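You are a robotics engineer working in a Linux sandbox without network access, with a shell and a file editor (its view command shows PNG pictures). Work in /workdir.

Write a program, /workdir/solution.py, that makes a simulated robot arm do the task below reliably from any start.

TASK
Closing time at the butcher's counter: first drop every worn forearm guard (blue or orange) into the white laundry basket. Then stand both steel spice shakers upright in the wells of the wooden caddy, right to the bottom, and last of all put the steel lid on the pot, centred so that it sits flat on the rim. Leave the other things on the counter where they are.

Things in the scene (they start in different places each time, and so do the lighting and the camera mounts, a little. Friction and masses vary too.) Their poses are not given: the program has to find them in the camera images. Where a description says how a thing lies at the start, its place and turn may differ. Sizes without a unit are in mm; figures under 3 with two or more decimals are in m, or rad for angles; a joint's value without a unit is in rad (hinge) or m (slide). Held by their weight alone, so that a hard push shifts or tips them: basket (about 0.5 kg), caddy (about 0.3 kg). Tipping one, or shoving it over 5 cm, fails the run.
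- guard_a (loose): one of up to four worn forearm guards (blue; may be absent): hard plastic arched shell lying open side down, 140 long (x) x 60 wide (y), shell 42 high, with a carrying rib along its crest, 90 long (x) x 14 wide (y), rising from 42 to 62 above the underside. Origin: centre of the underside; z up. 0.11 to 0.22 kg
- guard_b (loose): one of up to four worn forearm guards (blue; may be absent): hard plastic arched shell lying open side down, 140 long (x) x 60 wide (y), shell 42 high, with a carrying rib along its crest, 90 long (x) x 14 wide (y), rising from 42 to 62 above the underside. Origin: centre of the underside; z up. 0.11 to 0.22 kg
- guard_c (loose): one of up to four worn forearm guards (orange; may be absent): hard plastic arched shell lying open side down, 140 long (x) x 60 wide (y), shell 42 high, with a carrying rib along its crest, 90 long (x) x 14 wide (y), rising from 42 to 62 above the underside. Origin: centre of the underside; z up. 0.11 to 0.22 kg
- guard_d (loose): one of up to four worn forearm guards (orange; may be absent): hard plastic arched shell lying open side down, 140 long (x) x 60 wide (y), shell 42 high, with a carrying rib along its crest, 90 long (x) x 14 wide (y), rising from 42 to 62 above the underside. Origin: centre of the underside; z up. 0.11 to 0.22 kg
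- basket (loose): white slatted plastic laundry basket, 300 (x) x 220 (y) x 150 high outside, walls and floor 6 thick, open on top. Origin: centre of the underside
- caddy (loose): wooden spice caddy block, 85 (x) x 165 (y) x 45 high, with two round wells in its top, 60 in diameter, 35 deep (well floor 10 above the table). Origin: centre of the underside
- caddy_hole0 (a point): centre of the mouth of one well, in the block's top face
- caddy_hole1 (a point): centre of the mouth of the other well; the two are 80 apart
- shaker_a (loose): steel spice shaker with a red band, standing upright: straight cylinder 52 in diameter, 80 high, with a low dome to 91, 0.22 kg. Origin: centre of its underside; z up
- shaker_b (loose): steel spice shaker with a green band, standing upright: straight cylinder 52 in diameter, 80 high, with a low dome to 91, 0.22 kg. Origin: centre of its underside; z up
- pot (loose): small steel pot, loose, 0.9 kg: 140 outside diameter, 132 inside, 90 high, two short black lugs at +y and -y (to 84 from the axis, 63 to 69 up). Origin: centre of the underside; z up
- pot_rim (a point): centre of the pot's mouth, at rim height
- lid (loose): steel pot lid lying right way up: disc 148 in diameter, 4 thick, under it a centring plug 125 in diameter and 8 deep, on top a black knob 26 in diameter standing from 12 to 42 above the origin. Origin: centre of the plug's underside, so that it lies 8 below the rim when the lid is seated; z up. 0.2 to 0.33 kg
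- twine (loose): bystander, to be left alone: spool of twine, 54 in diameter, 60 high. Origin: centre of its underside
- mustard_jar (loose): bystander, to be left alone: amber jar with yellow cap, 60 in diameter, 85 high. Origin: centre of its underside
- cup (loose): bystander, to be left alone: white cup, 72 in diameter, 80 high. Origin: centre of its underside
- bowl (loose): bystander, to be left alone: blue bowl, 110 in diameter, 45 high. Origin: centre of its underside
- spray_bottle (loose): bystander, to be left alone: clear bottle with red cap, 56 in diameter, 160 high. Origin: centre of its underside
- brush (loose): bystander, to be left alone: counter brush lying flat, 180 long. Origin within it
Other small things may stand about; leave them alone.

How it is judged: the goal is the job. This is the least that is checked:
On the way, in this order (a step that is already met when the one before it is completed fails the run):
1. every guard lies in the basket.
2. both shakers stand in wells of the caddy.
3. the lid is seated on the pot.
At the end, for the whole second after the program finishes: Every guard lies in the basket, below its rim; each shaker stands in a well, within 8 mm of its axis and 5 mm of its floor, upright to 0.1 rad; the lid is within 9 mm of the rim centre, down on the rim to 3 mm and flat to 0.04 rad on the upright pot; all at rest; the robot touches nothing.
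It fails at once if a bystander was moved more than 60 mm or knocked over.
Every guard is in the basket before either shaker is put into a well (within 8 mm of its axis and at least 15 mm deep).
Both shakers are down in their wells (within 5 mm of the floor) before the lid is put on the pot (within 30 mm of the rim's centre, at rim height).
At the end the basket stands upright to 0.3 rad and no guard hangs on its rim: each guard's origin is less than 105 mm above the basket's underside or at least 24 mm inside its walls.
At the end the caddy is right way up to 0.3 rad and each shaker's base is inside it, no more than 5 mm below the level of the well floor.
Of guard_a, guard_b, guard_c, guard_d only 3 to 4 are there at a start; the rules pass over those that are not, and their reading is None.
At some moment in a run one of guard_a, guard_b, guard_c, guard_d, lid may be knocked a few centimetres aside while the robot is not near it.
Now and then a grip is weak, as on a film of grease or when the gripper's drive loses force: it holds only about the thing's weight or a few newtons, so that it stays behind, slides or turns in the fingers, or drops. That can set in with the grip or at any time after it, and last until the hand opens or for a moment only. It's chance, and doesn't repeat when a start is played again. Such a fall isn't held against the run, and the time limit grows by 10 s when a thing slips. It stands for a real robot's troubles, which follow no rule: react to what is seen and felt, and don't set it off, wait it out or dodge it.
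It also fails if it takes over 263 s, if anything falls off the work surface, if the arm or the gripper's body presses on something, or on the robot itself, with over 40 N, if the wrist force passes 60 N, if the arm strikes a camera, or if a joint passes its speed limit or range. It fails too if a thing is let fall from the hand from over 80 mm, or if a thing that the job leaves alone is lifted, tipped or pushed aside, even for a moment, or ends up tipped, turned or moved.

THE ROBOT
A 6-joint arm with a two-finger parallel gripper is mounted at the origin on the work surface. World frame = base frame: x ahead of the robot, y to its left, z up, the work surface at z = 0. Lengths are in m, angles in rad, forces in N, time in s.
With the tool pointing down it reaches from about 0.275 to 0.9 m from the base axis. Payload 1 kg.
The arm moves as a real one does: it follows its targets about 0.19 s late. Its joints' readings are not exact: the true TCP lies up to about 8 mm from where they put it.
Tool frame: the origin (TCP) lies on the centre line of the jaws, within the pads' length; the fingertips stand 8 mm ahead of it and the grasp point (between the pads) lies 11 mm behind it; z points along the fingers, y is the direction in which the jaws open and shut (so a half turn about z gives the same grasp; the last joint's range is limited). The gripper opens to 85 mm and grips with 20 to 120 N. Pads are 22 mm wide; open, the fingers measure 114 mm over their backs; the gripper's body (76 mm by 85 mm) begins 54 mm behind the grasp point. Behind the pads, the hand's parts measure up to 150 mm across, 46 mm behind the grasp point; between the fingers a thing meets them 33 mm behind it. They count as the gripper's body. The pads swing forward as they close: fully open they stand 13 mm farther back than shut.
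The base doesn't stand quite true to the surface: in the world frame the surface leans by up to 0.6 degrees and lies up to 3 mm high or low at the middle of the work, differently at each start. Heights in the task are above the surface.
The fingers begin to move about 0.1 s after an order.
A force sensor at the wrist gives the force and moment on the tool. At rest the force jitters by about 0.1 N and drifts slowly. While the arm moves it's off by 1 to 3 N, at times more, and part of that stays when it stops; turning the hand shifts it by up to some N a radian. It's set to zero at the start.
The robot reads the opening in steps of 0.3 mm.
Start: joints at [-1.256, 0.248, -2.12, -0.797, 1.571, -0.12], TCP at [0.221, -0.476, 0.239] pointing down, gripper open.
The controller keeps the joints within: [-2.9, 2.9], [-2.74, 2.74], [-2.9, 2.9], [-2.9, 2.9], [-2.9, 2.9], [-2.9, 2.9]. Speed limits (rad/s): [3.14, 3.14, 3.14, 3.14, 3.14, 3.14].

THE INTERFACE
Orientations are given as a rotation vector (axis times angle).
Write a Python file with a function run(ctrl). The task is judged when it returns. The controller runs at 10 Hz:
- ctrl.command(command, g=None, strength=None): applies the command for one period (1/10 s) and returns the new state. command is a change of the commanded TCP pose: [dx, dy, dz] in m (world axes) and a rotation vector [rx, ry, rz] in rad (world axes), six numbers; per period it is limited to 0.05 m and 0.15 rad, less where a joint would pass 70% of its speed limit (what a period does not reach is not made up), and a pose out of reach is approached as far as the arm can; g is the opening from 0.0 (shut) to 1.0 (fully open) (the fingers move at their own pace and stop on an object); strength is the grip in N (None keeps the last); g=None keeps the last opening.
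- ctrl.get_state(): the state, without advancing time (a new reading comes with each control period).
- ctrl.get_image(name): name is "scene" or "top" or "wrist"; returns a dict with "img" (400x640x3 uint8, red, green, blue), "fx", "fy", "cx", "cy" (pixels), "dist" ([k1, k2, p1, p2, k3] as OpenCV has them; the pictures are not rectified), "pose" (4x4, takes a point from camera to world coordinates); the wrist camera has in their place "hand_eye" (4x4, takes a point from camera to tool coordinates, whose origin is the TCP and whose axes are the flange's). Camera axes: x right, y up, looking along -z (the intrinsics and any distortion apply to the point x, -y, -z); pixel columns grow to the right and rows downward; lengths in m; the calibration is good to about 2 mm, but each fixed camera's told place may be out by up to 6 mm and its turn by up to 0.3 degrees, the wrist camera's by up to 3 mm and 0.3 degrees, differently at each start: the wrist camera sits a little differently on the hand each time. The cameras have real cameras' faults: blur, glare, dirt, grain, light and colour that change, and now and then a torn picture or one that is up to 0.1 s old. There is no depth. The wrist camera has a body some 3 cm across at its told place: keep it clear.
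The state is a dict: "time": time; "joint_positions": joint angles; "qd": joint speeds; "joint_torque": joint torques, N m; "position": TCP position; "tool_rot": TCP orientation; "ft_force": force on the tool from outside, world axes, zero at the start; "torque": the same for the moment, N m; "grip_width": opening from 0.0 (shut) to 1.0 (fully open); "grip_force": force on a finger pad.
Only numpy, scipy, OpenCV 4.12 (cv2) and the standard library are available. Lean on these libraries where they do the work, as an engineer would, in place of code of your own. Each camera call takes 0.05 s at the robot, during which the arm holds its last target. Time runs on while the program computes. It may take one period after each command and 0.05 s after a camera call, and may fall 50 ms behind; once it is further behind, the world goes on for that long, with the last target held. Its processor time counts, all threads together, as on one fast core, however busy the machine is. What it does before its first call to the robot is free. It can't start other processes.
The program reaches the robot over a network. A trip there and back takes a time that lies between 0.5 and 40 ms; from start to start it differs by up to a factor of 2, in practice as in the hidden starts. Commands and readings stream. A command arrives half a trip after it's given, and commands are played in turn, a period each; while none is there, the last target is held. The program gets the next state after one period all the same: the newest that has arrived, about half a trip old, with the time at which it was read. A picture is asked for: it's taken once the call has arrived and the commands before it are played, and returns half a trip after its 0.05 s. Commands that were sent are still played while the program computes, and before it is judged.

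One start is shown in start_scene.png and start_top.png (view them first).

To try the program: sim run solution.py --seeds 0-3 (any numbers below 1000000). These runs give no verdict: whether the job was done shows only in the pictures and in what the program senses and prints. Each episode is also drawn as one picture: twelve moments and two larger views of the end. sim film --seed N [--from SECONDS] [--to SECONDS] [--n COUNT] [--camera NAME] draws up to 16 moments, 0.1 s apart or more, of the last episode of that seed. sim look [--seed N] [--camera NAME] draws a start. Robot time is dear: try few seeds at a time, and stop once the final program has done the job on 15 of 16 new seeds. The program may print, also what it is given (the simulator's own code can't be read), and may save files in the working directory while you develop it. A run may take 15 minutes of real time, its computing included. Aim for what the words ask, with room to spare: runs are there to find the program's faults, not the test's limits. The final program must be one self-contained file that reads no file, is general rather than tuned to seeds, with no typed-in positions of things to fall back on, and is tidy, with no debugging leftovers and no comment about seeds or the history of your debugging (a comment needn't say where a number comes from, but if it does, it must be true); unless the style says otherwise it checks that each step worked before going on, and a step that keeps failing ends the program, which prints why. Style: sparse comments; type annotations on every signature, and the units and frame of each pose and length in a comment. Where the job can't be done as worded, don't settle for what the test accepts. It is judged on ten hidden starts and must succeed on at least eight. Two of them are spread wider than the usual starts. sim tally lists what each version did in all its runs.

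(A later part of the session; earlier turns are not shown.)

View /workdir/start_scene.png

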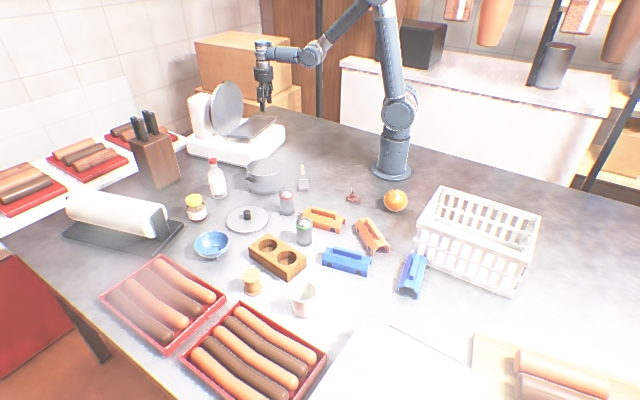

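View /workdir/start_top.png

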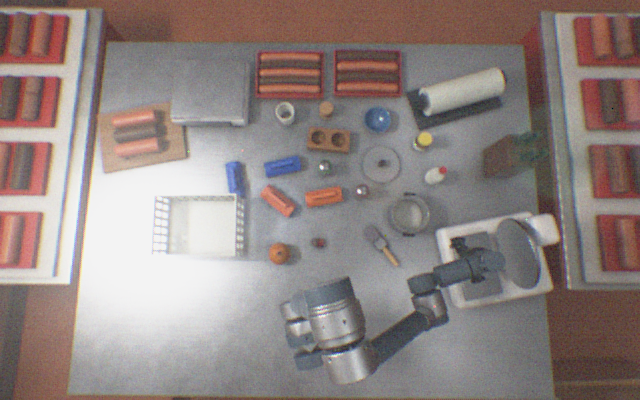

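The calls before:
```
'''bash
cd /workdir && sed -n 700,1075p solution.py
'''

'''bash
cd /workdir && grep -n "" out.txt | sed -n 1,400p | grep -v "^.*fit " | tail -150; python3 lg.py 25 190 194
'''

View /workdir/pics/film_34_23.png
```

```text
        """Go straight up to height z (m, world), if below it."""
        if z > self.target[2, 3] + 0.001:
            self.move(shifted(self.target, (0, 0, z - self.target[2, 3])))

    def creep(self, stages: Sequence[tuple[float, float]], limit: float = 3.0,
              way: Vector = (0, 0, -1)) -> float:
        """Advance along way (world) by each distance (m) at its speed (m/s), until a contact of
        limit (N). Returns the distance (m) covered."""
        start, rest, way = self.target, np.array(self.state["ft_force"]), np.asarray(way)
        strides = []
        for distance, speed in stages:
            count = int(np.ceil(max(distance, 0) / (speed * PERIOD)))
            strides += [distance / max(count, 1)] * count
        for stride in [*strides, 0, 0, 0]:
            self.step(shifted(self.target, stride * way))
            force = self.state["ft_force"] - rest
            if -force @ way > limit or np.linalg.norm(force) > limit + 7:
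                self.step(shifted(self.target, ((self.tool - self.target)[:3, 3] @ way) * way))
                self.step()
                break
        return float((self.target - start)[:3, 3] @ way)

    def work_fingers(self, opening: float) -> None:
        """Open or shut towards an opening (m) and wait for the fingers to stop."""
        self.held_width = None
        for period in range(15):
            before = self.opening
            self.step(opening=opening)
            if period >= 2 and abs(self.opening - before) < 0.0005:
                return

    def grip(self, least: float, most: float) -> bool:
        """Shut the fingers; say whether they firmly hold a thing least to most (m) wide."""
        self.work_fingers(0.0)
        if least < self.opening < most and self.state["grip_force"] > GRIP_FORCE / 2:
            self.held_width = self.opening
        return self.held_width is not None

    def view(self, name: str = "wrist", hidden: Sequence[Array] = ()) -> View:
        """A camera's view, less the fingers and the convex things hidden (corners: m, world)."""
        shots = [self.ctrl.get_image(name) for _ in range(3)]
        if name != "wrist":
            return View(shots, np.asarray(shots[0]["pose"]))
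        self.state = self.ctrl.get_state()
        tool = self.tool
        camera = tool @ shifted(np.asarray(shots[0]["hand_eye"]), self.camera_offset)
        fingers = [apply(tool, part) for part in hand_parts(self.opening)]
        return View(shots, camera, [*fingers, *hidden])


# ---------------------------------------------------------------- the job

class Job:
    def __init__(self, ctrl: Any) -> None:
        self.arm = Arm(ctrl)
        self.surface = 0.0  # m, world z of the work surface as the arm reads it
        self.things: dict[str, Block] = {}
        self.bystanders: list[Block] = []
        self.cover = np.zeros(len(SLOTS))  # share of each slot that guards take up
        self.free_wells = list(WELLS)
        self.fine_grid = Grid(*WORK_AREA, 0.0025)
        self.coarse_grid = Grid(*WORK_AREA, 0.004)

    def note(self, text: str) -> None:
        print(f"{self.arm.state['time']:6.1f} s  {text}")

    def run(self) -> None:
        top, scene = self.arm.view("top"), self.arm.view("scene")
        self.arm.rise(0.36)
        views = [*self.survey(), top]
        try:
            self.map_counter(views, scene)
        except Failure as failure:
            self.note(f"{failure}: looking again")
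            views += self.survey(0.45) + self.survey(0.6)
            self.map_counter(views, scene)
        self.calibrate()
        self.stow_guards(views)
        self.stand_shaker("red shaker", "green shaker")
        self.stand_shaker("green shaker", "red shaker")
        self.close_pot()

    # -- looking

    def obstacles(self, *but: str) -> list[Block]:
        return [block for name, block in self.things.items() if name not in but] + self.bystanders

    def hover(self, point: Vector, yaw: float, height: float = SAFE_HEIGHT, attempt: int = 0,
              hidden: Sequence[Array] = ()) -> View:
        """A wrist view of a point (m, world), the TCP at height (m) above the surface.

        Later attempts look from a little aside, to get round glare and dirt on the lens.
        """
        z = self.surface + height + 0.015 * attempt
        ahead = CAMERA_PLACE[0] - 0.2 * (z - CAMERA_PLACE[2] - point[2])
        aside = (0, 0.05, -0.05)[attempt % 3]
        goal = pose([*point[:2], z], yaw) @ pose((-ahead, CAMERA_PLACE[1] + aside, 0)) @ DOWN
        polar = to_polar(goal)
        polar[1], polar[3] = np.clip(polar[1], 0.29, 0.82), np.clip(polar[3], *TWIST_RANGE)
        self.arm.rise(self.surface + SAFE_HEIGHT)
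        self.arm.arrive(from_polar(polar), FULL_OPENING)
        return self.arm.view(hidden=hidden)

    def easy_yaw(self, thing: Array, turn: float = 0.0) -> float:
        """The tool yaw (rad), turn from the thing's or opposite, that needs least wrist travel."""
        azimuth = azimuth_of(thing)
        twists = [wrap(yaw_of(thing) + turn + flip - azimuth) for flip in (0, np.pi)]
        now = to_polar(self.arm.target)[3]
        return azimuth + min((t for t in twists if abs(t) < 2.2), key=lambda t: abs(t - now / 2))

    def survey(self, radius: float = 0.53) -> list[View]:
        """Views straight down from an arc of a radius (m) round the base, from its nearer end."""
        azimuths = np.linspace(-0.68, 0.96, 5)
        self.arm.rise(self.surface + SAFE_HEIGHT)
        views = []
        for azimuth in azimuths[::-1] if self.arm.target[1, 3] > 0 else azimuths:
            lean = 0.3 * np.array([np.sin(azimuth), -np.cos(azimuth)])
            self.arm.arrive(from_polar([azimuth, radius, 0.52, 0, *lean]), FULL_OPENING)
            views.append(self.arm.view())
        return views

    def map_counter(self, views: Sequence[View], scene: View) -> None:
        grid, z = self.fine_grid, self.surface
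        lids = spot_lid(views, grid, z)
        pots = [p for p in spot_pot(views, grid, z) if not lids or apart(p, lids[0]) > 0.12]
        baskets = spot_basket([*views, scene], self.coarse_grid, z)
        seen = {
            "basket": (baskets, BASKET_HEIGHT, 0.0, BASKET_HALF),
            "lid": (lids, KNOB_TOP, LID_RADIUS),
            "pot": (by_match(views, pot_model, pots), POT_HEIGHT, LUG_RADIUS),
            "caddy": (spot_caddy(views, grid, z), CADDY_HEIGHT, 0.0, CADDY_HALF),
        }
        for name, colour in BANDS.items():
            spots = by_match(views, shaker_model, spot_shaker(views, grid, colour, z), colour)
            seen[name] = (spots, SHAKER_HEIGHT, SHAKER_RADIUS)
        for name, (poses, *shape) in seen.items():
            if not poses:
                raise Failure(f"cannot find the {name}")
            self.things[name] = Block(poses[0], *shape)
        self.bystanders = [
            block for block in spot_bystanders(views, grid, z)
            if min(t.distance(block.frame[None, :3, 3]) for t in self.things.values()) > 0.015]

    def examine(self, name: str, model: Model, yaw: float, height: float = SAFE_HEIGHT,
                good: float = 0.5, span: float = 0.014, turn: float = 0.0) -> tuple[Array, View]:
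        """Measure a thing's pose from above, the TCP at height (m); also returns the view.

        Looks again, and searches wider than span (m), while the match is below good.
        """
        thing, tried = self.things[name], []
        top = apply(thing.frame, (0, 0, thing.height))
        outline = np.concatenate([circle(SHAKER_RADIUS, z)[:, 0] for z in (0.035, BAND_TOP)])
        shakers = [apply(self.things[shaker].frame, outline) for shaker in BANDS
                   if apart(self.things[shaker].frame, thing.frame) < 0.15]
        for attempt in range(3):
            view = self.hover(top, yaw, height, attempt, shakers)
            found, score = fit(view, model, thing.frame, span + 0.008 * attempt, 0.012, turn)
            tried.append((score, found, view))
            if score > good:
                break
        score, found, view = max(tried, key=lambda result: result[0])
        if score < 0.7 * good:
            raise Failure(f"cannot measure the {name}")
        thing.frame = found
        return found, view

    def calibrate(self) -> None:
        """Find the wrist camera's sideways offset from two views of the caddy, turned far apart."""
        azimuth = azimuth_of(self.things["caddy"].frame)
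        places, axes = [], []
        for twist in (1.3, -1.3):
            caddy, _ = self.examine("caddy", caddy_model, azimuth + twist, turn=0.12)
            places.append(caddy[:3, 3])
            axes.append(self.arm.tool[:2, :2])
        offset = np.linalg.solve(axes[0] - axes[1], (places[1] - places[0])[:2])
        if np.linalg.norm(offset) < 0.008:
            self.arm.camera_offset[:2] = offset
        self.surface = float(np.mean(places, axis=0)[2])

    # -- handling

    def choose(self, tools: Sequence[Array], opening: float, blocks: Sequence[Block],
               near: Array) -> int:
        """Index of the tool pose most like near that leaves room for the hand (opening in m)."""
        def worth(room: float) -> float:
            return 2 * min(room, 0.008) + 0.3 * min(room, 0.02)

        points, wanted, costs = hand_points(opening), to_polar(near), []
        for tool in tools:
            change = to_polar(tool) - wanted
            costs.append(0.001 * abs(change[3]) + 0.02 * np.linalg.norm(change[4:])
                         + 0.1 * apart(tool, near))
        blocks = [block for block in blocks if apart(block.frame, tools[0]) < 0.55]
        best, best_merit = None, -np.inf
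        for index in np.argsort(costs):
            if worth(1.0) - costs[index] <= best_merit:
                break
            ready = tools[index] @ pose((0, 0, -0.04))
            if all(map(reachable, (tools[index], ready, shifted(ready, (0, 0, 0.15))))):
                wrist = clearance(pose(), wrist_link(tools[index]), blocks) - 0.06
                merit = worth(min(clearance(tools[index], points, blocks), wrist)) - costs[index]
                if merit > best_merit:
                    best, best_merit = int(index), merit
        if best is None:
            raise Failure(f"no grasp at {tools[0][:3, 3].round(3)} is within reach")
        return best

    def pick(self, grasp: Array, opening: float, least: float, most: float,
             blocks: Sequence[Block]) -> bool:
        """Approach a tool pose at an opening (m) and grip a thing least to most (m) wide."""
        arm = self.arm
        standoff = 0.038 if clearance(grasp, hand_points(opening), blocks) > 0.005 else 0.11
        ready = grasp @ pose((0, 0, -standoff))
        above = shifted(ready, (0, 0, max(arm.target[2, 3] - ready[2, 3], 0)))
        if not (arm.arrive(above, opening) and arm.arrive(ready)):
            return False
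        covered = arm.creep([(standoff - 0.006, 0.032), (0.006, 0.02)], 4.0, grasp[:3, 2])
        gripped = covered > standoff - 0.007 and arm.grip(least, most)
        if not gripped:
            arm.work_fingers(opening)
        if not gripped or is_slanted(grasp):
            arm.move(grasp @ pose((0, 0, -0.04)))
        return gripped

    def in_hand(self, model: Model, expected: Array, depth: float) -> Array | None:
        """The held thing's pose, sought within depth (m) of the expected one; both tool frame."""
        view, tool = self.arm.view(), self.arm.tool
        found, score = fit(view, model, tool @ expected, 0.008, depth)
        if score < 0.3:
            return None
        # Seen from so near, a shift of 2 mm is within the camera's error.
        shift = (np.linalg.inv(tool) @ found - expected)[:3, 3]
        return shifted(expected, shift - np.clip(shift, -0.002, 0.002))

    def below_hand(self) -> Array:
        """The pose on the surface under the TCP."""
        return pose([*self.arm.tool[:2, 3], self.surface], yaw_of(self.arm.tool))

    # -- guards

    def is_stray(self, colour: str, guard: Array) -> bool:
        """Whether a guard-like patch lies beside the basket or on its rim, and is not the caddy."""
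        foot = guard[None, :3, 3] * (1, 1, 0)
        inset = 0.04 if guard[2, 3] > self.surface + 0.09 else 0.0
        return (self.things["basket"].distance(foot) > -inset
                and (colour == "blue" or self.things["caddy"].distance(foot) > 0))

    def find_guards(self, views: Sequence[View], height: float = 0.0) -> list[tuple[str, Array]]:
        """Colour and pose of what may be guards at height (m), the nearest to the basket first."""
        grid, z, guards = self.coarse_grid, self.surface + height, []
        for colour in ("blue", "orange"):
            # A guard that the basket hides from most views may still be plain in one of them.
            spots = spot_guards(views, grid, colour, z)
            for view in views:
                spots += [at for at in spot_guards([view], grid, colour, z, 0.7)
                          if all(apart(at, other) > 0.07 for other in spots)]
            guards += [(colour, at) for at in spots if self.is_stray(colour, at)]
        return sorted(guards, key=lambda guard: apart(guard[1], self.things["basket"].frame))

    def inspect_basket(self) -> None:
        """Measure the basket's pose and how much of each slot is taken."""
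        yaw = self.easy_yaw(self.things["basket"].frame, np.pi / 2)
        basket, view = self.examine("basket", basket_model, yaw, 0.46, span=0.02, turn=0.08)
        grid, z = Grid.around(basket, 0.2, 0.004), basket[2, 3] + 0.03
        filled = sum(colour_plan([view], grid, colour, z) for colour in ("blue", "orange"))
        x, y, _ = np.moveaxis(apply(np.linalg.inv(basket), grid.points(z)), 2, 0)
        self.cover = np.array([filled[(np.abs(x - slot) < 0.033) & (np.abs(y) < 0.1)].sum()
                               for slot in SLOTS]) * grid.step ** 2 / (4 * GUARD_HALF.prod())

    def stow_guards(self, views: Sequence[View]) -> None:
        guards, dismissed = self.find_guards(views), []  # dismissed: poses that showed no guard
        expected = int(np.clip(len(guards), 3, 4))
        self.inspect_basket()
        for _ in range(TRIES):
            dismissed += [at for colour, at in guards if not self.stow_guard(colour, at)]
            self.inspect_basket()
            views = self.survey()
            guards = self.find_guards(views)
            if self.cover.sum() > expected - 0.7:
                guards = [(colour, at) for colour, at in guards
                          if all(apart(at, other) > 0.02 for other in dismissed)]
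            elif not guards:
                guards = self.find_guards(views, 0.05) or self.find_guards(views, 0.11)
            if not guards:
                self.note("no guard is left outside the basket")
                return
        raise Failure("a guard is still outside the basket")

    def fit_guard(self, view: View, spot: Array) -> tuple[Array, float]:
        """Pose and match of a guard at a rough pose: upright, or else tumbled or askew."""
        found = fit(view, guard_model, spot, turn=0.12)
        if found[1] > 0.5:
            return found
        others = [fit(view, guard_model, guard_resting(spot, roll), 0.012, 0.006, 0.08)
                  for roll in TUMBLES]
        askew = fit(view, guard_model, shifted(spot, (0, 0, 0.01)), 0.006, 0.024, 0.04, 0.4)
        return max([found, *others, (askew[0], askew[1] - 0.04)], key=lambda result: result[1])

    def locate_guard(self, colour: str, guess: Array) -> Array | None:
        """The pose of a guard outside the basket near a guess, if there is one."""
        close, attempt, wide = max(SAFE_HEIGHT, guess[2, 3] - self.surface + 0.17), 0, False
        for _ in range(TRIES + 1):
            height = WIDE_HEIGHT if wide else close
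            view = self.hover(apply(guess, (0, 0, 0.04)), self.easy_yaw(guess), height, attempt)
            spots = spot_guards([view], Grid.around(guess, 0.3, 0.004), colour, guess[2, 3])
            spots = sorted((at for at in spots if self.is_stray(colour, at)),
                           key=lambda at: apart(at, guess))
            if not spots and wide:
                break
            if spots and not wide and apart(spots[0], guess) < 0.025:
                found, score = self.fit_guard(view, spots[0])
                if score > 0.45 - 0.05 * attempt:
                    return found
                attempt += 1
                if attempt > 2:
                    break
            elif spots and wide and apart(spots[0], guess) < 0.025:
                attempt = min(attempt + 1, 2)
            guess, wide = spots[0] if spots else guess, not spots
        return None

    def guard_grasp(self, guard: Array) -> tuple[Array, Array, float, float]:
        """A tool pose for gripping a guard, the guard's pose in the tool frame once it is gripped,
        the width (m) between the pads, and the roll (rad) in which the guard is to be laid down."""
        quarter = round(np.arctan2(guard[2, 1], guard[2, 2]) / (np.pi / 2))
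        roll = quarter * np.pi / 2
        if quarter == 0:
            point, width = (0, 0, 0.055), 2 * RIB_HALF[1]
        elif abs(quarter) == 1:  # on its side: between the crest and the upper wall's free edge
            point, width = (0, quarter * 0.0165, CREST / 2), CREST
        else:
            point, width = (0, 0, 0.018), 2 * GUARD_HALF[1]
        # Leaning sideways gets the hand clear of a wall; the guard turns square as the pads shut.
        centre = guard @ pose(point, lean=(-roll, 0))
        squares = [centre @ pose((along, 0, 0), flip) for along in (0, -0.012, 0.012, -0.025, 0.025)
                   for flip in (0, np.pi)]
        options = list(product(squares, np.linspace(-0.5, 0.5, 9), np.linspace(-0.5, 0.5, 5)))
        tools = [square @ pose(lean=(side, 0)) @ pose(lean=(0, pitch)) @ DOWN
                 for square, side, pitch in options]
        near = pose(centre[:3, 3], yaw_of(self.arm.target), to_polar(centre @ DOWN)[4:]) @ DOWN
        best = self.choose(tools, width + 0.02, self.obstacles(), near)
        square, _, pitch = options[best]
        held = np.linalg.inv(square @ pose(lean=(0, pitch)) @ DOWN) @ guard
        return tools[best], held, width, roll

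    def stow_guard(self, colour: str, guess: Array) -> bool:
        """Put the guard near a guessed pose into the basket; False if none is found there."""
        basket = self.things["basket"]
        for attempt in range(TRIES):
            guard = self.locate_guard(colour, guess)
            if guard is None:
                return attempt > 0
            grasp, held, width, roll = self.guard_grasp(guard)
            least = 0.002 if roll else width - 0.006
            may_nudge = is_slanted(grasp) and basket.distance(guard[None, :3, 3]) < 0.1
            try:
                if self.pick(grasp, width + 0.02, least, width + 0.008, self.obstacles()):
                    self.drop_in_basket(held, roll, may_nudge)
                    self.note(f"{colour} guard dropped into the basket")
                    return True
                self.note(f"no firm grip on the {colour} guard")
            except Slipped:
                self.note(f"the {colour} guard slipped")
                guess = self.below_hand()
                if may_nudge or basket.distance(guess[None, :3, 3]) < 0.07:
                    self.inspect_basket()
        return True

    def drop_in_basket(self, held: Array, roll: float, wary: bool) -> None:
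        """Lower the held guard (pose in the tool frame) into the freest slot, rolled by roll (rad).

        If wary, or if the guard has shifted in the hand, the way is felt from above the rim.
        """
        arm, basket = self.arm, self.things["basket"].frame
        for index in np.argsort(np.maximum(self.cover, 0.15), kind="stable"):
            # Beside a wall the hand leans inward, to keep the knuckles clear of the rim.
```

```text
251:          v20 guard 0.45 at [371.1 493.4 195.1] d [ 0.9 -0.4  0. ] up [-0.06 -0.24] 0.04s
252:          creep 47.5 of 62
253:      84.8 s  blue guard dropped into the basket
254:          v21 basket 0.61 at [346.1 392.8  -3.7] d [-0.1 -0.1 -0.4] up [0. 0.] 0.18s
255:      86.9 s  cover [1.06 0.79 0.7  0.38]
256:      95.8 s  no guard is left outside the basket
257:          choose room 27 polar [-1.63  0.    0.  ] off 0
258:          v27 caddy 0.69 at [693.1  -6.6  -3. ] d [-0.9  2.5  0. ] up [0. 0.] 0.13s
259:          v28 shaker 0.71 at [563.7   3.3  -4. ] d [  0.7   2.3 -15.8] up [0. 0.] 0.02s
260:          choose room 40 polar [-1.59  0.    0.  ] off 0
261:          creep 38.0 of 38
262:       DROP shaker 108.7417 [0.566 0.003 0.125]
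263:     109.0 s  the red shaker slipped
264:          v29 lying_shaker 0.15 at [398.4 112.6  40. ] d [10.2 -8.3  2.3] up [0.99 0.13] 0.09s
265:          v29 lying_shaker 0.06 at [541.9 128.   11.6] d [  0.8   7.1 -26.2] up [-1.   -0.02] 0.08s
266:          v29 lying_shaker 0.13 at [704.9 183.6  69.7] d [ -5.8 -37.1  31.9] up [ 0.22 -0.98] 0.09s
267:          v29 lying_shaker 0.16 at [725.8  69.8  25. ] d [ -4.8   0.7 -12.7] up [-0.08  1.  ] 0.08s
268:          v30 shaker 0.16 at [834.2 -25.3  59. ] d [-14.4  -4.2  47.2] up [0. 0.] 0.02s
269:          v30 shaker 0.11 at [ 809.7 -108.4   53. ] d [-17.   -1.4  41.2] up [0. 0.] 0.02s
270:          v30 lying_shaker 0.33 at [459.8  95.9  57.3] d [ 13.4 -16.8  19.5] up [0.53 0.85] 0.09s
271:          v30 lying_shaker 0.25 at [503.2 255.3  31.4] d [-19.7  10.1  -6.4] up [-0.32 -0.95] 0.08s
272:          v30 lying_shaker 0.20 at [757.6 -34.   46. ] d [-8.5 -8.9  8.2] up [1.   0.03] 0.08s
273:          v30 lying_shaker 0.17 at [926.4 -18.3  33.6] d [ 7.3  6.8 -4.1] up [-1.  0.] 0.09s
274:          v31 shaker 0.07 at [ 563.9 -405.8   14. ] d [-5.2 -4.8  2.2] up [0. 0.] 0.02s
275:          v31 lying_shaker 0.19 at [ 489.8 -416.8   54.6] d [ 9.7  6.8 16.9] up [0.99 0.11] 0.09s
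276:          v31 lying_shaker 0.07 at [ 651.1 -425.1    8.9] d [ 17.9  -1.6 -28.9] up [-1.   0.1] 0.08s
277:          v31 lying_shaker 0.12 at [ 381.7 -149.9   71.1] d [ -3.3 -20.5  33.4] up [ 0.79 -0.62] 0.08s
278:          v31 lying_shaker 0.16 at [ 504.8 -222.2   22.4] d [ 11.6  15.4 -15.4] up [-0.82  0.57] 0.08s
279:          v32 shaker 0.03 at [830.3  63.    0.9] d [ 11.2  11.2 -10.9] up [0. 0.] 0.03s
280:          v32 shaker 0.09 at [ 553.5 -455.2  -10.3] d [ -5.6 -17.  -22.1] up [0. 0.] 0.02s
281:          v32 lying_shaker 0.18 at [769.2  27.7   2.6] d [  3.5  -9.1 -35.2] up [1.   0.06] 0.09s
282:          v32 lying_shaker 0.13 at [893.7  -1.9  64.8] d [-23.7 -18.7  27. ] up [-0.96  0.27] 0.09s
283:          v32 lying_shaker 0.10 at [ 462.3 -412.7   20.5] d [ -8.1   4.8 -17.3] up [ 0.82 -0.58] 0.08s
284:          v32 lying_shaker 0.10 at [ 595.9 -485.3   56.6] d [-7.   8.6 18.8] up [-0.95  0.32] 0.08s
285:          v33 shaker 0.13 at [469.2 165.6 -35.1] d [ -1.5   4.4 -46.9] up [0. 0.] 0.03s
286:          v33 shaker 0.06 at [300.1  -7.8 -35.4] d [-25.7  -6.5 -47.2] up [0. 0.] 0.02s
287:          v33 lying_shaker 0.52 at [439.8 119.   15.3] d [ -6.7   3.4 -22.5] up [0.43 0.9 ] 0.09s
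288:          v33 lying_shaker 0.23 at [506.5 256.6  21.3] d [  1.4  -0.3 -16.5] up [-0.41 -0.91] 0.08s
289:          v33 lying_shaker 0.12 at [231.3 -20.8  29.6] d [ 7.  -9.5 -8.2] up [1.   0.09] 0.09s
290:          v33 lying_shaker 0.06 at [384.  -11.4  29.5] d [ 6.7 -0.1 -8.3] up [-0.99 -0.13] 0.08s
291:          v36 shaker 0.11 at [460.6 140.6  44.8] d [ -1.2 -10.3  33. ] up [0. 0.] 0.03s
292:          v36 lying_shaker 0.57 at [441.8 113.7  26.9] d [ -4.7   3.4 -10.9] up [0.42 0.91] 0.09s
293:          v36 lying_shaker 0.30 at [505.2 254.1  23.9] d [  0.1   2.4 -13.9] up [-0.41 -0.91] 0.08s
294:          v36 lying_shaker 0.15 at [474.1 304.   68.5] d [-11.5 -11.2  30.7] up [ 0.54 -0.84] 0.08s
295:          v36 lying_shaker 0.14 at [565.1 196.1  18.7] d [  3.1  13.4 -19.1] up [-0.39  0.92] 0.08s
296:          choose room -2 polar [ 0.8  -0.71  0.33] off 0
297:          choose room 8 polar [-2.34 -0.68  0.39] off 58
298:          creep 110.0 of 110
299:          creep 18.4 of 35
300:          v37 shaker 0.71 at [443.3 115.2  -2.9] d [ -0.5   3.5 -14.6] up [0. 0.] 0.02s
301:          v38 caddy 0.68 at [696.5  -5.7  -3. ] d [ 3.4  0.9 -0. ] up [0. 0.] 0.16s
302:          choose room 70 polar [-1.84  0.    0.  ] off 0
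303:          creep 38.0 of 38
304:          creep 61.1 of 72
305:          v39 shaker 0.71 at [700.3  34.4   6.9] d [ 0.1  0.3 -4.9] up [0. 0.] 0.02s
306:     165.7 s  red shaker stands in a well
307:          choose room 20 polar [-1.95  0.    0.  ] off 0
308:          v40 caddy 0.61 at [696.5  -6.5  -3.8] d [ 0.1 -0.8 -0.8] up [0. 0.] 0.13s
309:          v41 shaker 0.71 at [ 680.9 -154.6   -5.9] d [  0.9   3.9 -17.6] up [0. 0.] 0.02s
310:          choose room 20 polar [-1.79  0.    0.  ] off 0
311:          creep 38.0 of 38
312:       DROP shaker 174.0 [ 0.691 -0.077  0.127]
313:     174.3 s  the green shaker slipped
314:          v42 shaker 0.72 at [694.6 -41.3   5.8] d [ 1.3  1.4 -6. ] up [0. 0.] 0.02s
315:     175.8 s  green shaker stands in a well
316:          v43 pot 0.46 at [ 385.6 -356.4   -7.5] d [-1.9 -1.4 -7.5] up [0. 0.] 0.12s
317:          v44 lid 0.72 at [ 581.6 -257.7   -6.2] d [-1.9 -1.7 -3. ] up [ 0.   -0.02] 0.18s
318:          choose room 51 polar [-0.32 -0.    0.  ] off 0
319:          creep 38.0 of 38
320:       DROP lid 186.9083 [ 0.45  -0.334  0.227]
321:     187.2 s  the lid slipped
322:          v45 lid 0.22 at [ 376.2 -367.4   -8.6] d [-3.7 -4.6 -5.4] up [0.01 0.17] 0.19s
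323:          v45 lid 0.61 at [ 384.9 -356.9   72.4] d [-5.1 -2.2 -6.4] up [ 0.01 -0.01] 0.18s
324:     188.1 s  lid sits on the pot
325:    key 20521
326:seed 25: stopped at 193.56 s: the force at the wrist passed 60 N (193.56 s, 11.01 s of it while the program computed)
327:  peaks (forces smoothed over 0.04 s; joint_speed as a share of its limit): {'wrist_N': 61.79, 'joint_speed': 0.43}
328:  printed:
329:          v2 pot 0.50 at [ 299.2 -363.2   -1.1] d [-0.8 -0.7 -1.1] up [0. 0.] 0.08s
330:          v3 pot 0.43 at [ 299.2 -362.7    1.1] d [-0.8 -0.2  1.1] up [0. 0.] 0.08s
331:          v3 pot 0.35 at [ 740.4 -264.7    8.3] d [-4.6 10.3  8.3] up [0. 0.] 0.07s
332:          v2 pot 0.31 at [ 753.2 -275.2  -23.2] d [  8.2  -0.2 -23.2] up [0. 0.] 0.07s
333:          v2 pot 0.17 at [ 238.1 -600.6    2.3] d [-4.4 11.9  2.3] up [0. 0.] 0.07s
334:          v3 pot 0.00 at [ 216.4 -645.4  -23.2] d [-26.1 -32.9 -23.2] up [0. 0.] 0.08s
335:          v3 shaker 0.63 at [ 603.7 -116.9   -3.8] d [ 1.2  0.6 -3.8] up [0. 0.] 0.02s
336:          v4 shaker 0.67 at [ 601.2 -121.4   -8.2] d [-1.3 -3.9 -8.2] up [0. 0.] 0.02s
337:          v4 shaker 0.00 at [827.   78.8   3.7] d [-15.5 -13.7   3.7] up [0. 0.] 0.02s
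338:          v3 shaker 0.12 at [819.7  88.7  22.9] d [-22.8  -3.8  22.9] up [0. 0.] 0.02s
339:          v3 shaker 0.64 at [508.5 -83.1  -3.4] d [-1.5 -0.6 -3.4] up [0. 0.] 0.02s
340:          v4 shaker 0.66 at [506.4 -87.6  -7.1] d [-3.6 -5.1 -7.1] up [0. 0.] 0.02s
341:       by [((532, -478), 160), ((230, 115), 80), ((790, 152), 80), ((675, -465), 85), ((782, 155), 85), ((532, -473), 85), ((770, -100), 60), ((680, -478), 60), ((778, -260), 45)]
342:          v7 caddy 0.63 at [672.9  21.2  -5.6] d [ 1.6 -3.8 -5.6] up [0. 0.] 0.16s
343:          v8 caddy 0.65 at [673.1  22.8  -6. ] d [ 0.2  1.7 -0.4] up [0. 0.] 0.15s
344:      19.4 s  cal [0.874 0.15  0.   ] surf -5.8
345:          v9 basket 0.63 at [351.3 431.   -6.4] d [ 3.3 -1.  -6.4] up [0. 0.] 0.24s
346:      23.6 s  cover [0. 0. 0. 0.]
347:          v10 guard 0.63 at [534.1 226.5  -5.4] d [2.1 2.5 0.4] up [0. 0.] 0.12s
348:          choose room 31 polar [ 0.99 -0.   -0.  ] off 0
349:          creep 38.0 of 38
350:       DROP guard 33.0167 [0.489 0.313 0.239]
351:      33.3 s  the orange guard slipped
352:          v11 basket 0.61 at [350.7 428.9  -6.4] d [-0.6 -2.1  0. ] up [0. 0.] 0.18s
353:      35.1 s  cover [0. 0. 0. 0.]
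354:          v14 guard 0.33 at [664.3 286.    4.3] d [ 3.3  4.7 10.1] up [0. 0.] 0.13s
355:          v14 guard 0.31 at [663.1 287.8  27.5] d [ 4.  -7.3 -5.2] up [ 0.07 -0.86] 0.12s
356:          v14 guard 0.53 at [669.2 263.4  29.8] d [ 6.5 -4.1 -3. ] up [-0.06  0.86] 0.11s
357:          v14 guard 0.34 at [666.2 304.1  20.4] d [ 8.   1.9 -3.8] up [ 0.07 -1.  ] 0.08s
358:          v14 guard 0.39 at [669.9 253.8  27.6] d [ 6.2 -6.7  3.4] up [-0.07  1.  ] 0.08s
359:          v14 guard 0.26 at [671.1 275.2  51.3] d [10.1 -6.1 -4.9] up [ 0. -0.] 0.13s
360:          v14 guard 0.35 at [666.3 284.7   5.9] d [5.3 3.4 1.7] up [-0.08  0.03] 1.33s
361:          choose room 113 polar [-0.34 -0.54 -0.04] off 0
362:          creep 38.0 of 38
363:          v15 guard 0.46 at [353.5 441.4 211. ] d [ 1.4 -0.4 -3.8] up [0.1 1. ] 0.04s
364:          creep 62.0 of 62
365:      57.3 s  orange guard dropped into the basket
366:          v16 guard 0.59 at [667.2 187.   -8.4] d [ 3.2 -1.  -2.6] up [0. 0.] 0.12s
367:          choose room 44 polar [-0.61 -0.    0.  ] off 0
368:          creep 38.0 of 38
369:          v17 guard 0.46 at [348.  394.5 185.7] d [ 0.2 -0.4  1.1] up [0. 0.] 0.07s
370:          creep 62.0 of 62
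371:      71.6 s  blue guard dropped into the basket
372:          v18 guard 0.61 at [416.4  37.1  -4.7] d [ 0.4 -2.9  1.1] up [0. 0.] 0.12s
373:          choose room 69 polar [-1.87  0.    0.  ] off 0
374:          creep 38.0 of 38
375:          v19 guard 0.43 at [339.  324.7 192.5] d [-1.7 -0.5  0.4] up [0.02 0.25] 0.04s
376:          creep 62.0 of 62
377:      87.0 s  blue guard dropped into the basket
378:          v20 guard 0.67 at [ 407.1 -169.9   -2.8] d [ 3.1 -1.9  3. ] up [0. 0.] 0.11s
379:          choose room 46 polar [ 0.02 -0.    0.  ] off 0
380:          creep 38.0 of 38
381:          v21 guard 0.44 at [361.7 531.7 192.8] d [ 0.6 -0.4  0.7] up [-0.02 -0.25] 0.04s
382:          creep 56.3 of 62
383:     103.1 s  orange guard dropped into the basket
384:          v22 basket 0.65 at [351.4 430.6  -6.8] d [ 0.7  1.8 -0.4] up [0. 0.] 0.19s
385:     105.0 s  cover [0.99 0.97 0.97 0.94]
386:     113.8 s  no guard is left outside the basket
387:          choose room 48 polar [ 1.49 -0.   -0.  ] off 0
388:          v28 caddy 0.60 at [673.3  21.7  -7.1] d [ 0.2 -1.1 -1.1] up [0. 0.] 0.14s
389:          v29 shaker 0.72 at [ 603.9 -120.4   -5.1] d [ -0.6  -2.9 -14.2] up [0. 0.] 0.02s
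390:          choose room 21 polar [ 2.01  0.   -0.  ] off 0
391:          creep 38.0 of 38
392:     125.1 s  the red shaker slipped
393:          v30 shaker 0.72 at [ 605.1 -119.8   -5.1] d [  0.4  -3.3 -14.2] up [0. 0.] 0.02s
394:          v31 caddy 0.63 at [673.4  22.8  -4.9] d [0.1 1.1 2.3] up [0. 0.] 0.17s
395:          choose room 22 polar [ 2.01  0.   -0.  ] off 0
396:          creep 38.0 of 38
397:       DROP shaker 134.075 [ 0.611 -0.113  0.125]
398:     134.4 s  the red shaker slipped
399:          v32 shaker 0.13 at [ 578.7 -105.2  -31.3] d [-13.9 -15.5 -40.5] up [0. 0.] 0.02s
400:          v32 lying_shaker 0.27 at [493.8 -88.8  65.2] d [11.8 10.9 30. ] up [ 1.   -0.01] 0.08s
190.1 [838.  97.  83.] [838.  99.  88.] [0.8 0.5 0.2] 74.0 0 [ 0.13  1.16 -0.88 -0.37  1.23 -1.29]
190.2 [838.  96.  80.] [838.  98.  85.] [ 0.5  0.5 -0.1] 74.0 0 [ 0.13  1.16 -0.88 -0.38  1.23 -1.29]
190.3 [838.  95.  77.] [838.  97.  82.] [0.6 0.4 0.1] 74.0 0 [ 0.13  1.17 -0.88 -0.38  1.23 -1.29]
190.4 [838.  94.  74.] [838.  96.  79.] [0.5 0.1 0.2] 74.0 0 [ 0.12  1.17 -0.88 -0.39  1.23 -1.29]
190.5 [838.  93.  71.] [838.  94.  76.] [0.8 0.  0.1] 74.0 0 [ 0.12  1.17 -0.89 -0.4   1.23 -1.3 ]
190.6 [837.  91.  68.] [838.  93.  73.] [0.9 0.  0.3] 74.0 0 [ 0.12  1.18 -0.89 -0.4   1.23 -1.3 ]
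190.7 [837.  90.  65.] [838.  92.  70.] [0.6 0.4 0.3] 74.0 0 [ 0.12  1.18 -0.89 -0.41  1.23 -1.3 ]
190.8 [837.  89.  62.] [837.  91.  67.] [ 0.8 -0.   0. ] 74.0 0 [ 0.12  1.18 -0.89 -0.41  1.23 -1.3 ]
190.9 [837.  88.  59.] [837.  90.  64.] [ 0.6  0.4 -0.3] 74.0 0 [ 0.12  1.19 -0.9  -0.42  1.23 -1.3 ]
191.0 [837.  87.  56.] [837.  89.  61.] [0.6 0.1 0.1] 74.0 0 [ 0.12  1.19 -0.9  -0.43  1.23 -1.3 ]
191.1 [837.  86.  53.] [837.  88.  58.] [ 0.7 -0.2 -0.2] 74.0 0 [ 0.12  1.2  -0.9  -0.43  1.23 -1.3 ]
191.2 [837.  85.  50.] [837.  87.  55.] [ 0.6  0.4 -0.2] 74.0 0 [ 0.11  1.2  -0.9  -0.44  1.23 -1.3 ]
191.3 [836.  84.  47.] [837.  86.  52.] [0.5 0.2 0.3] 74.0 0 [ 0.11  1.2  -0.9  -0.44  1.23 -1.31]
191.4 [836.  83.  44.] [837.  85.  49.] [0.7 0.4 0.3] 74.0 0 [ 0.11  1.21 -0.9  -0.45  1.23 -1.31]
191.5 [836.  82.  41.] [836.  84.  46.] [ 0.8 -0.2 -0.1] 74.0 0 [ 0.11  1.21 -0.91 -0.46  1.23 -1.31]
191.6 [836.  81.  38.] [836.  83.  43.] [0.9 0.3 0.1] 74.0 0 [ 0.11  1.21 -0.91 -0.46  1.23 -1.31]
191.7 [836.  80.  35.] [836.  82.  40.] [ 0.9  0.3 -0.1] 74.0 0 [ 0.11  1.22 -0.91 -0.47  1.23 -1.31]
191.8 [836.  79.  32.] [836.  81.  37.] [0.6 0.5 0.1] 74.0 0 [ 0.11  1.22 -0.91 -0.47  1.23 -1.31]
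191.9 [835.  78.  29.] [836.  79.  35.] [0.6 0.3 0.4] 74.0 0 [ 0.11  1.23 -0.91 -0.48  1.23 -1.31]
192.0 [835.  77.  26.] [836.  78.  32.] [ 0.5  0.2 -0.1] 74.0 0 [ 0.11  1.23 -0.91 -0.48  1.23 -1.32]
192.1 [835.  75.  23.] [836.  77.  29.] [0.6 0.3 0.1] 74.0 0 [ 0.1   1.23 -0.91 -0.49  1.23 -1.32]
192.2 [835.  74.  20.] [835.  76.  26.] [0.6 0.2 0.6] 74.0 0 [ 0.1   1.24 -0.91 -0.5   1.23 -1.32]
192.3 [835.  73.  17.] [835.  75.  23.] [0.8 0.6 0.1] 74.0 0 [ 0.1   1.24 -0.91 -0.5   1.23 -1.32]
192.4 [835.  73.  16.] [835.  74.  20.] [1.  0.2 0.5] 74.0 0 [ 0.1   1.25 -0.91 -0.51  1.23 -1.32]
192.5 [835.  72.  14.] [835.  73.  17.] [0.6 0.1 0.3] 74.0 0 [ 0.1   1.25 -0.91 -0.51  1.23 -1.32]
192.6 [835.  71.  12.] [835.  72.  15.] [0.9 0.1 0.1] 74.0 0 [ 0.1   1.25 -0.91 -0.51  1.23 -1.32]
192.7 [835.  71.  12.] [835.  72.  13.] [0.9 0.3 0.4] 74.0 0 [ 0.1   1.26 -0.91 -0.52  1.23 -1.32]
192.8 [835.  71.  12.] [835.  71.  13.] [1.1 0.3 0.4] 74.0 0 [ 0.1   1.26 -0.91 -0.52  1.23 -1.32]
192.9 [835.  71.  12.] [835.  71.  12.] [1.2 0.3 0.3] 74.0 0 [ 0.1   1.26 -0.91 -0.52  1.23 -1.32]
193.0 [835.  71.  12.] [835.  71.  12.] [1.1 0.3 0.5] 74.0 0 [ 0.1   1.26 -0.91 -0.52  1.23 -1.32]
193.1 [835.  71.  12.] [840.  72.  16.] [ 39.    2.1 -13.4] 61.3 19 [ 0.1   1.26 -0.91 -0.54  1.24 -1.33]
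193.2 [835.  71.  12.] [841.  71.  17.] [ 43.7  -0.5 -17. ] 56.2 68 [ 0.1   1.26 -0.91 -0.54  1.23 -1.34]
193.3 [835.  71.  12.] [841.  71.  17.] [ 41.9   0.9 -15.4] 56.2 68 [ 0.1   1.26 -0.91 -0.54  1.23 -1.34]
193.4 [835.  73.  16.] [841.  71.  17.] [ 41.6   1.  -15.3] 56.2 68 [ 0.1   1.26 -0.91 -0.54  1.23 -1.34]
193.5 [835.  76.  25.] [841.  71.  17.] [ 42.2   0.2 -15.7] 56.2 68 [ 0.1   1.26 -0.91 -0.54  1.23 -1.34]
193.5 [835.  76.  25.] [841.  71.  17.] [ 42.2   0.2 -15.7] 56.2 68 [ 0.1   1.26 -0.91 -0.54  1.23 -1.34]
```

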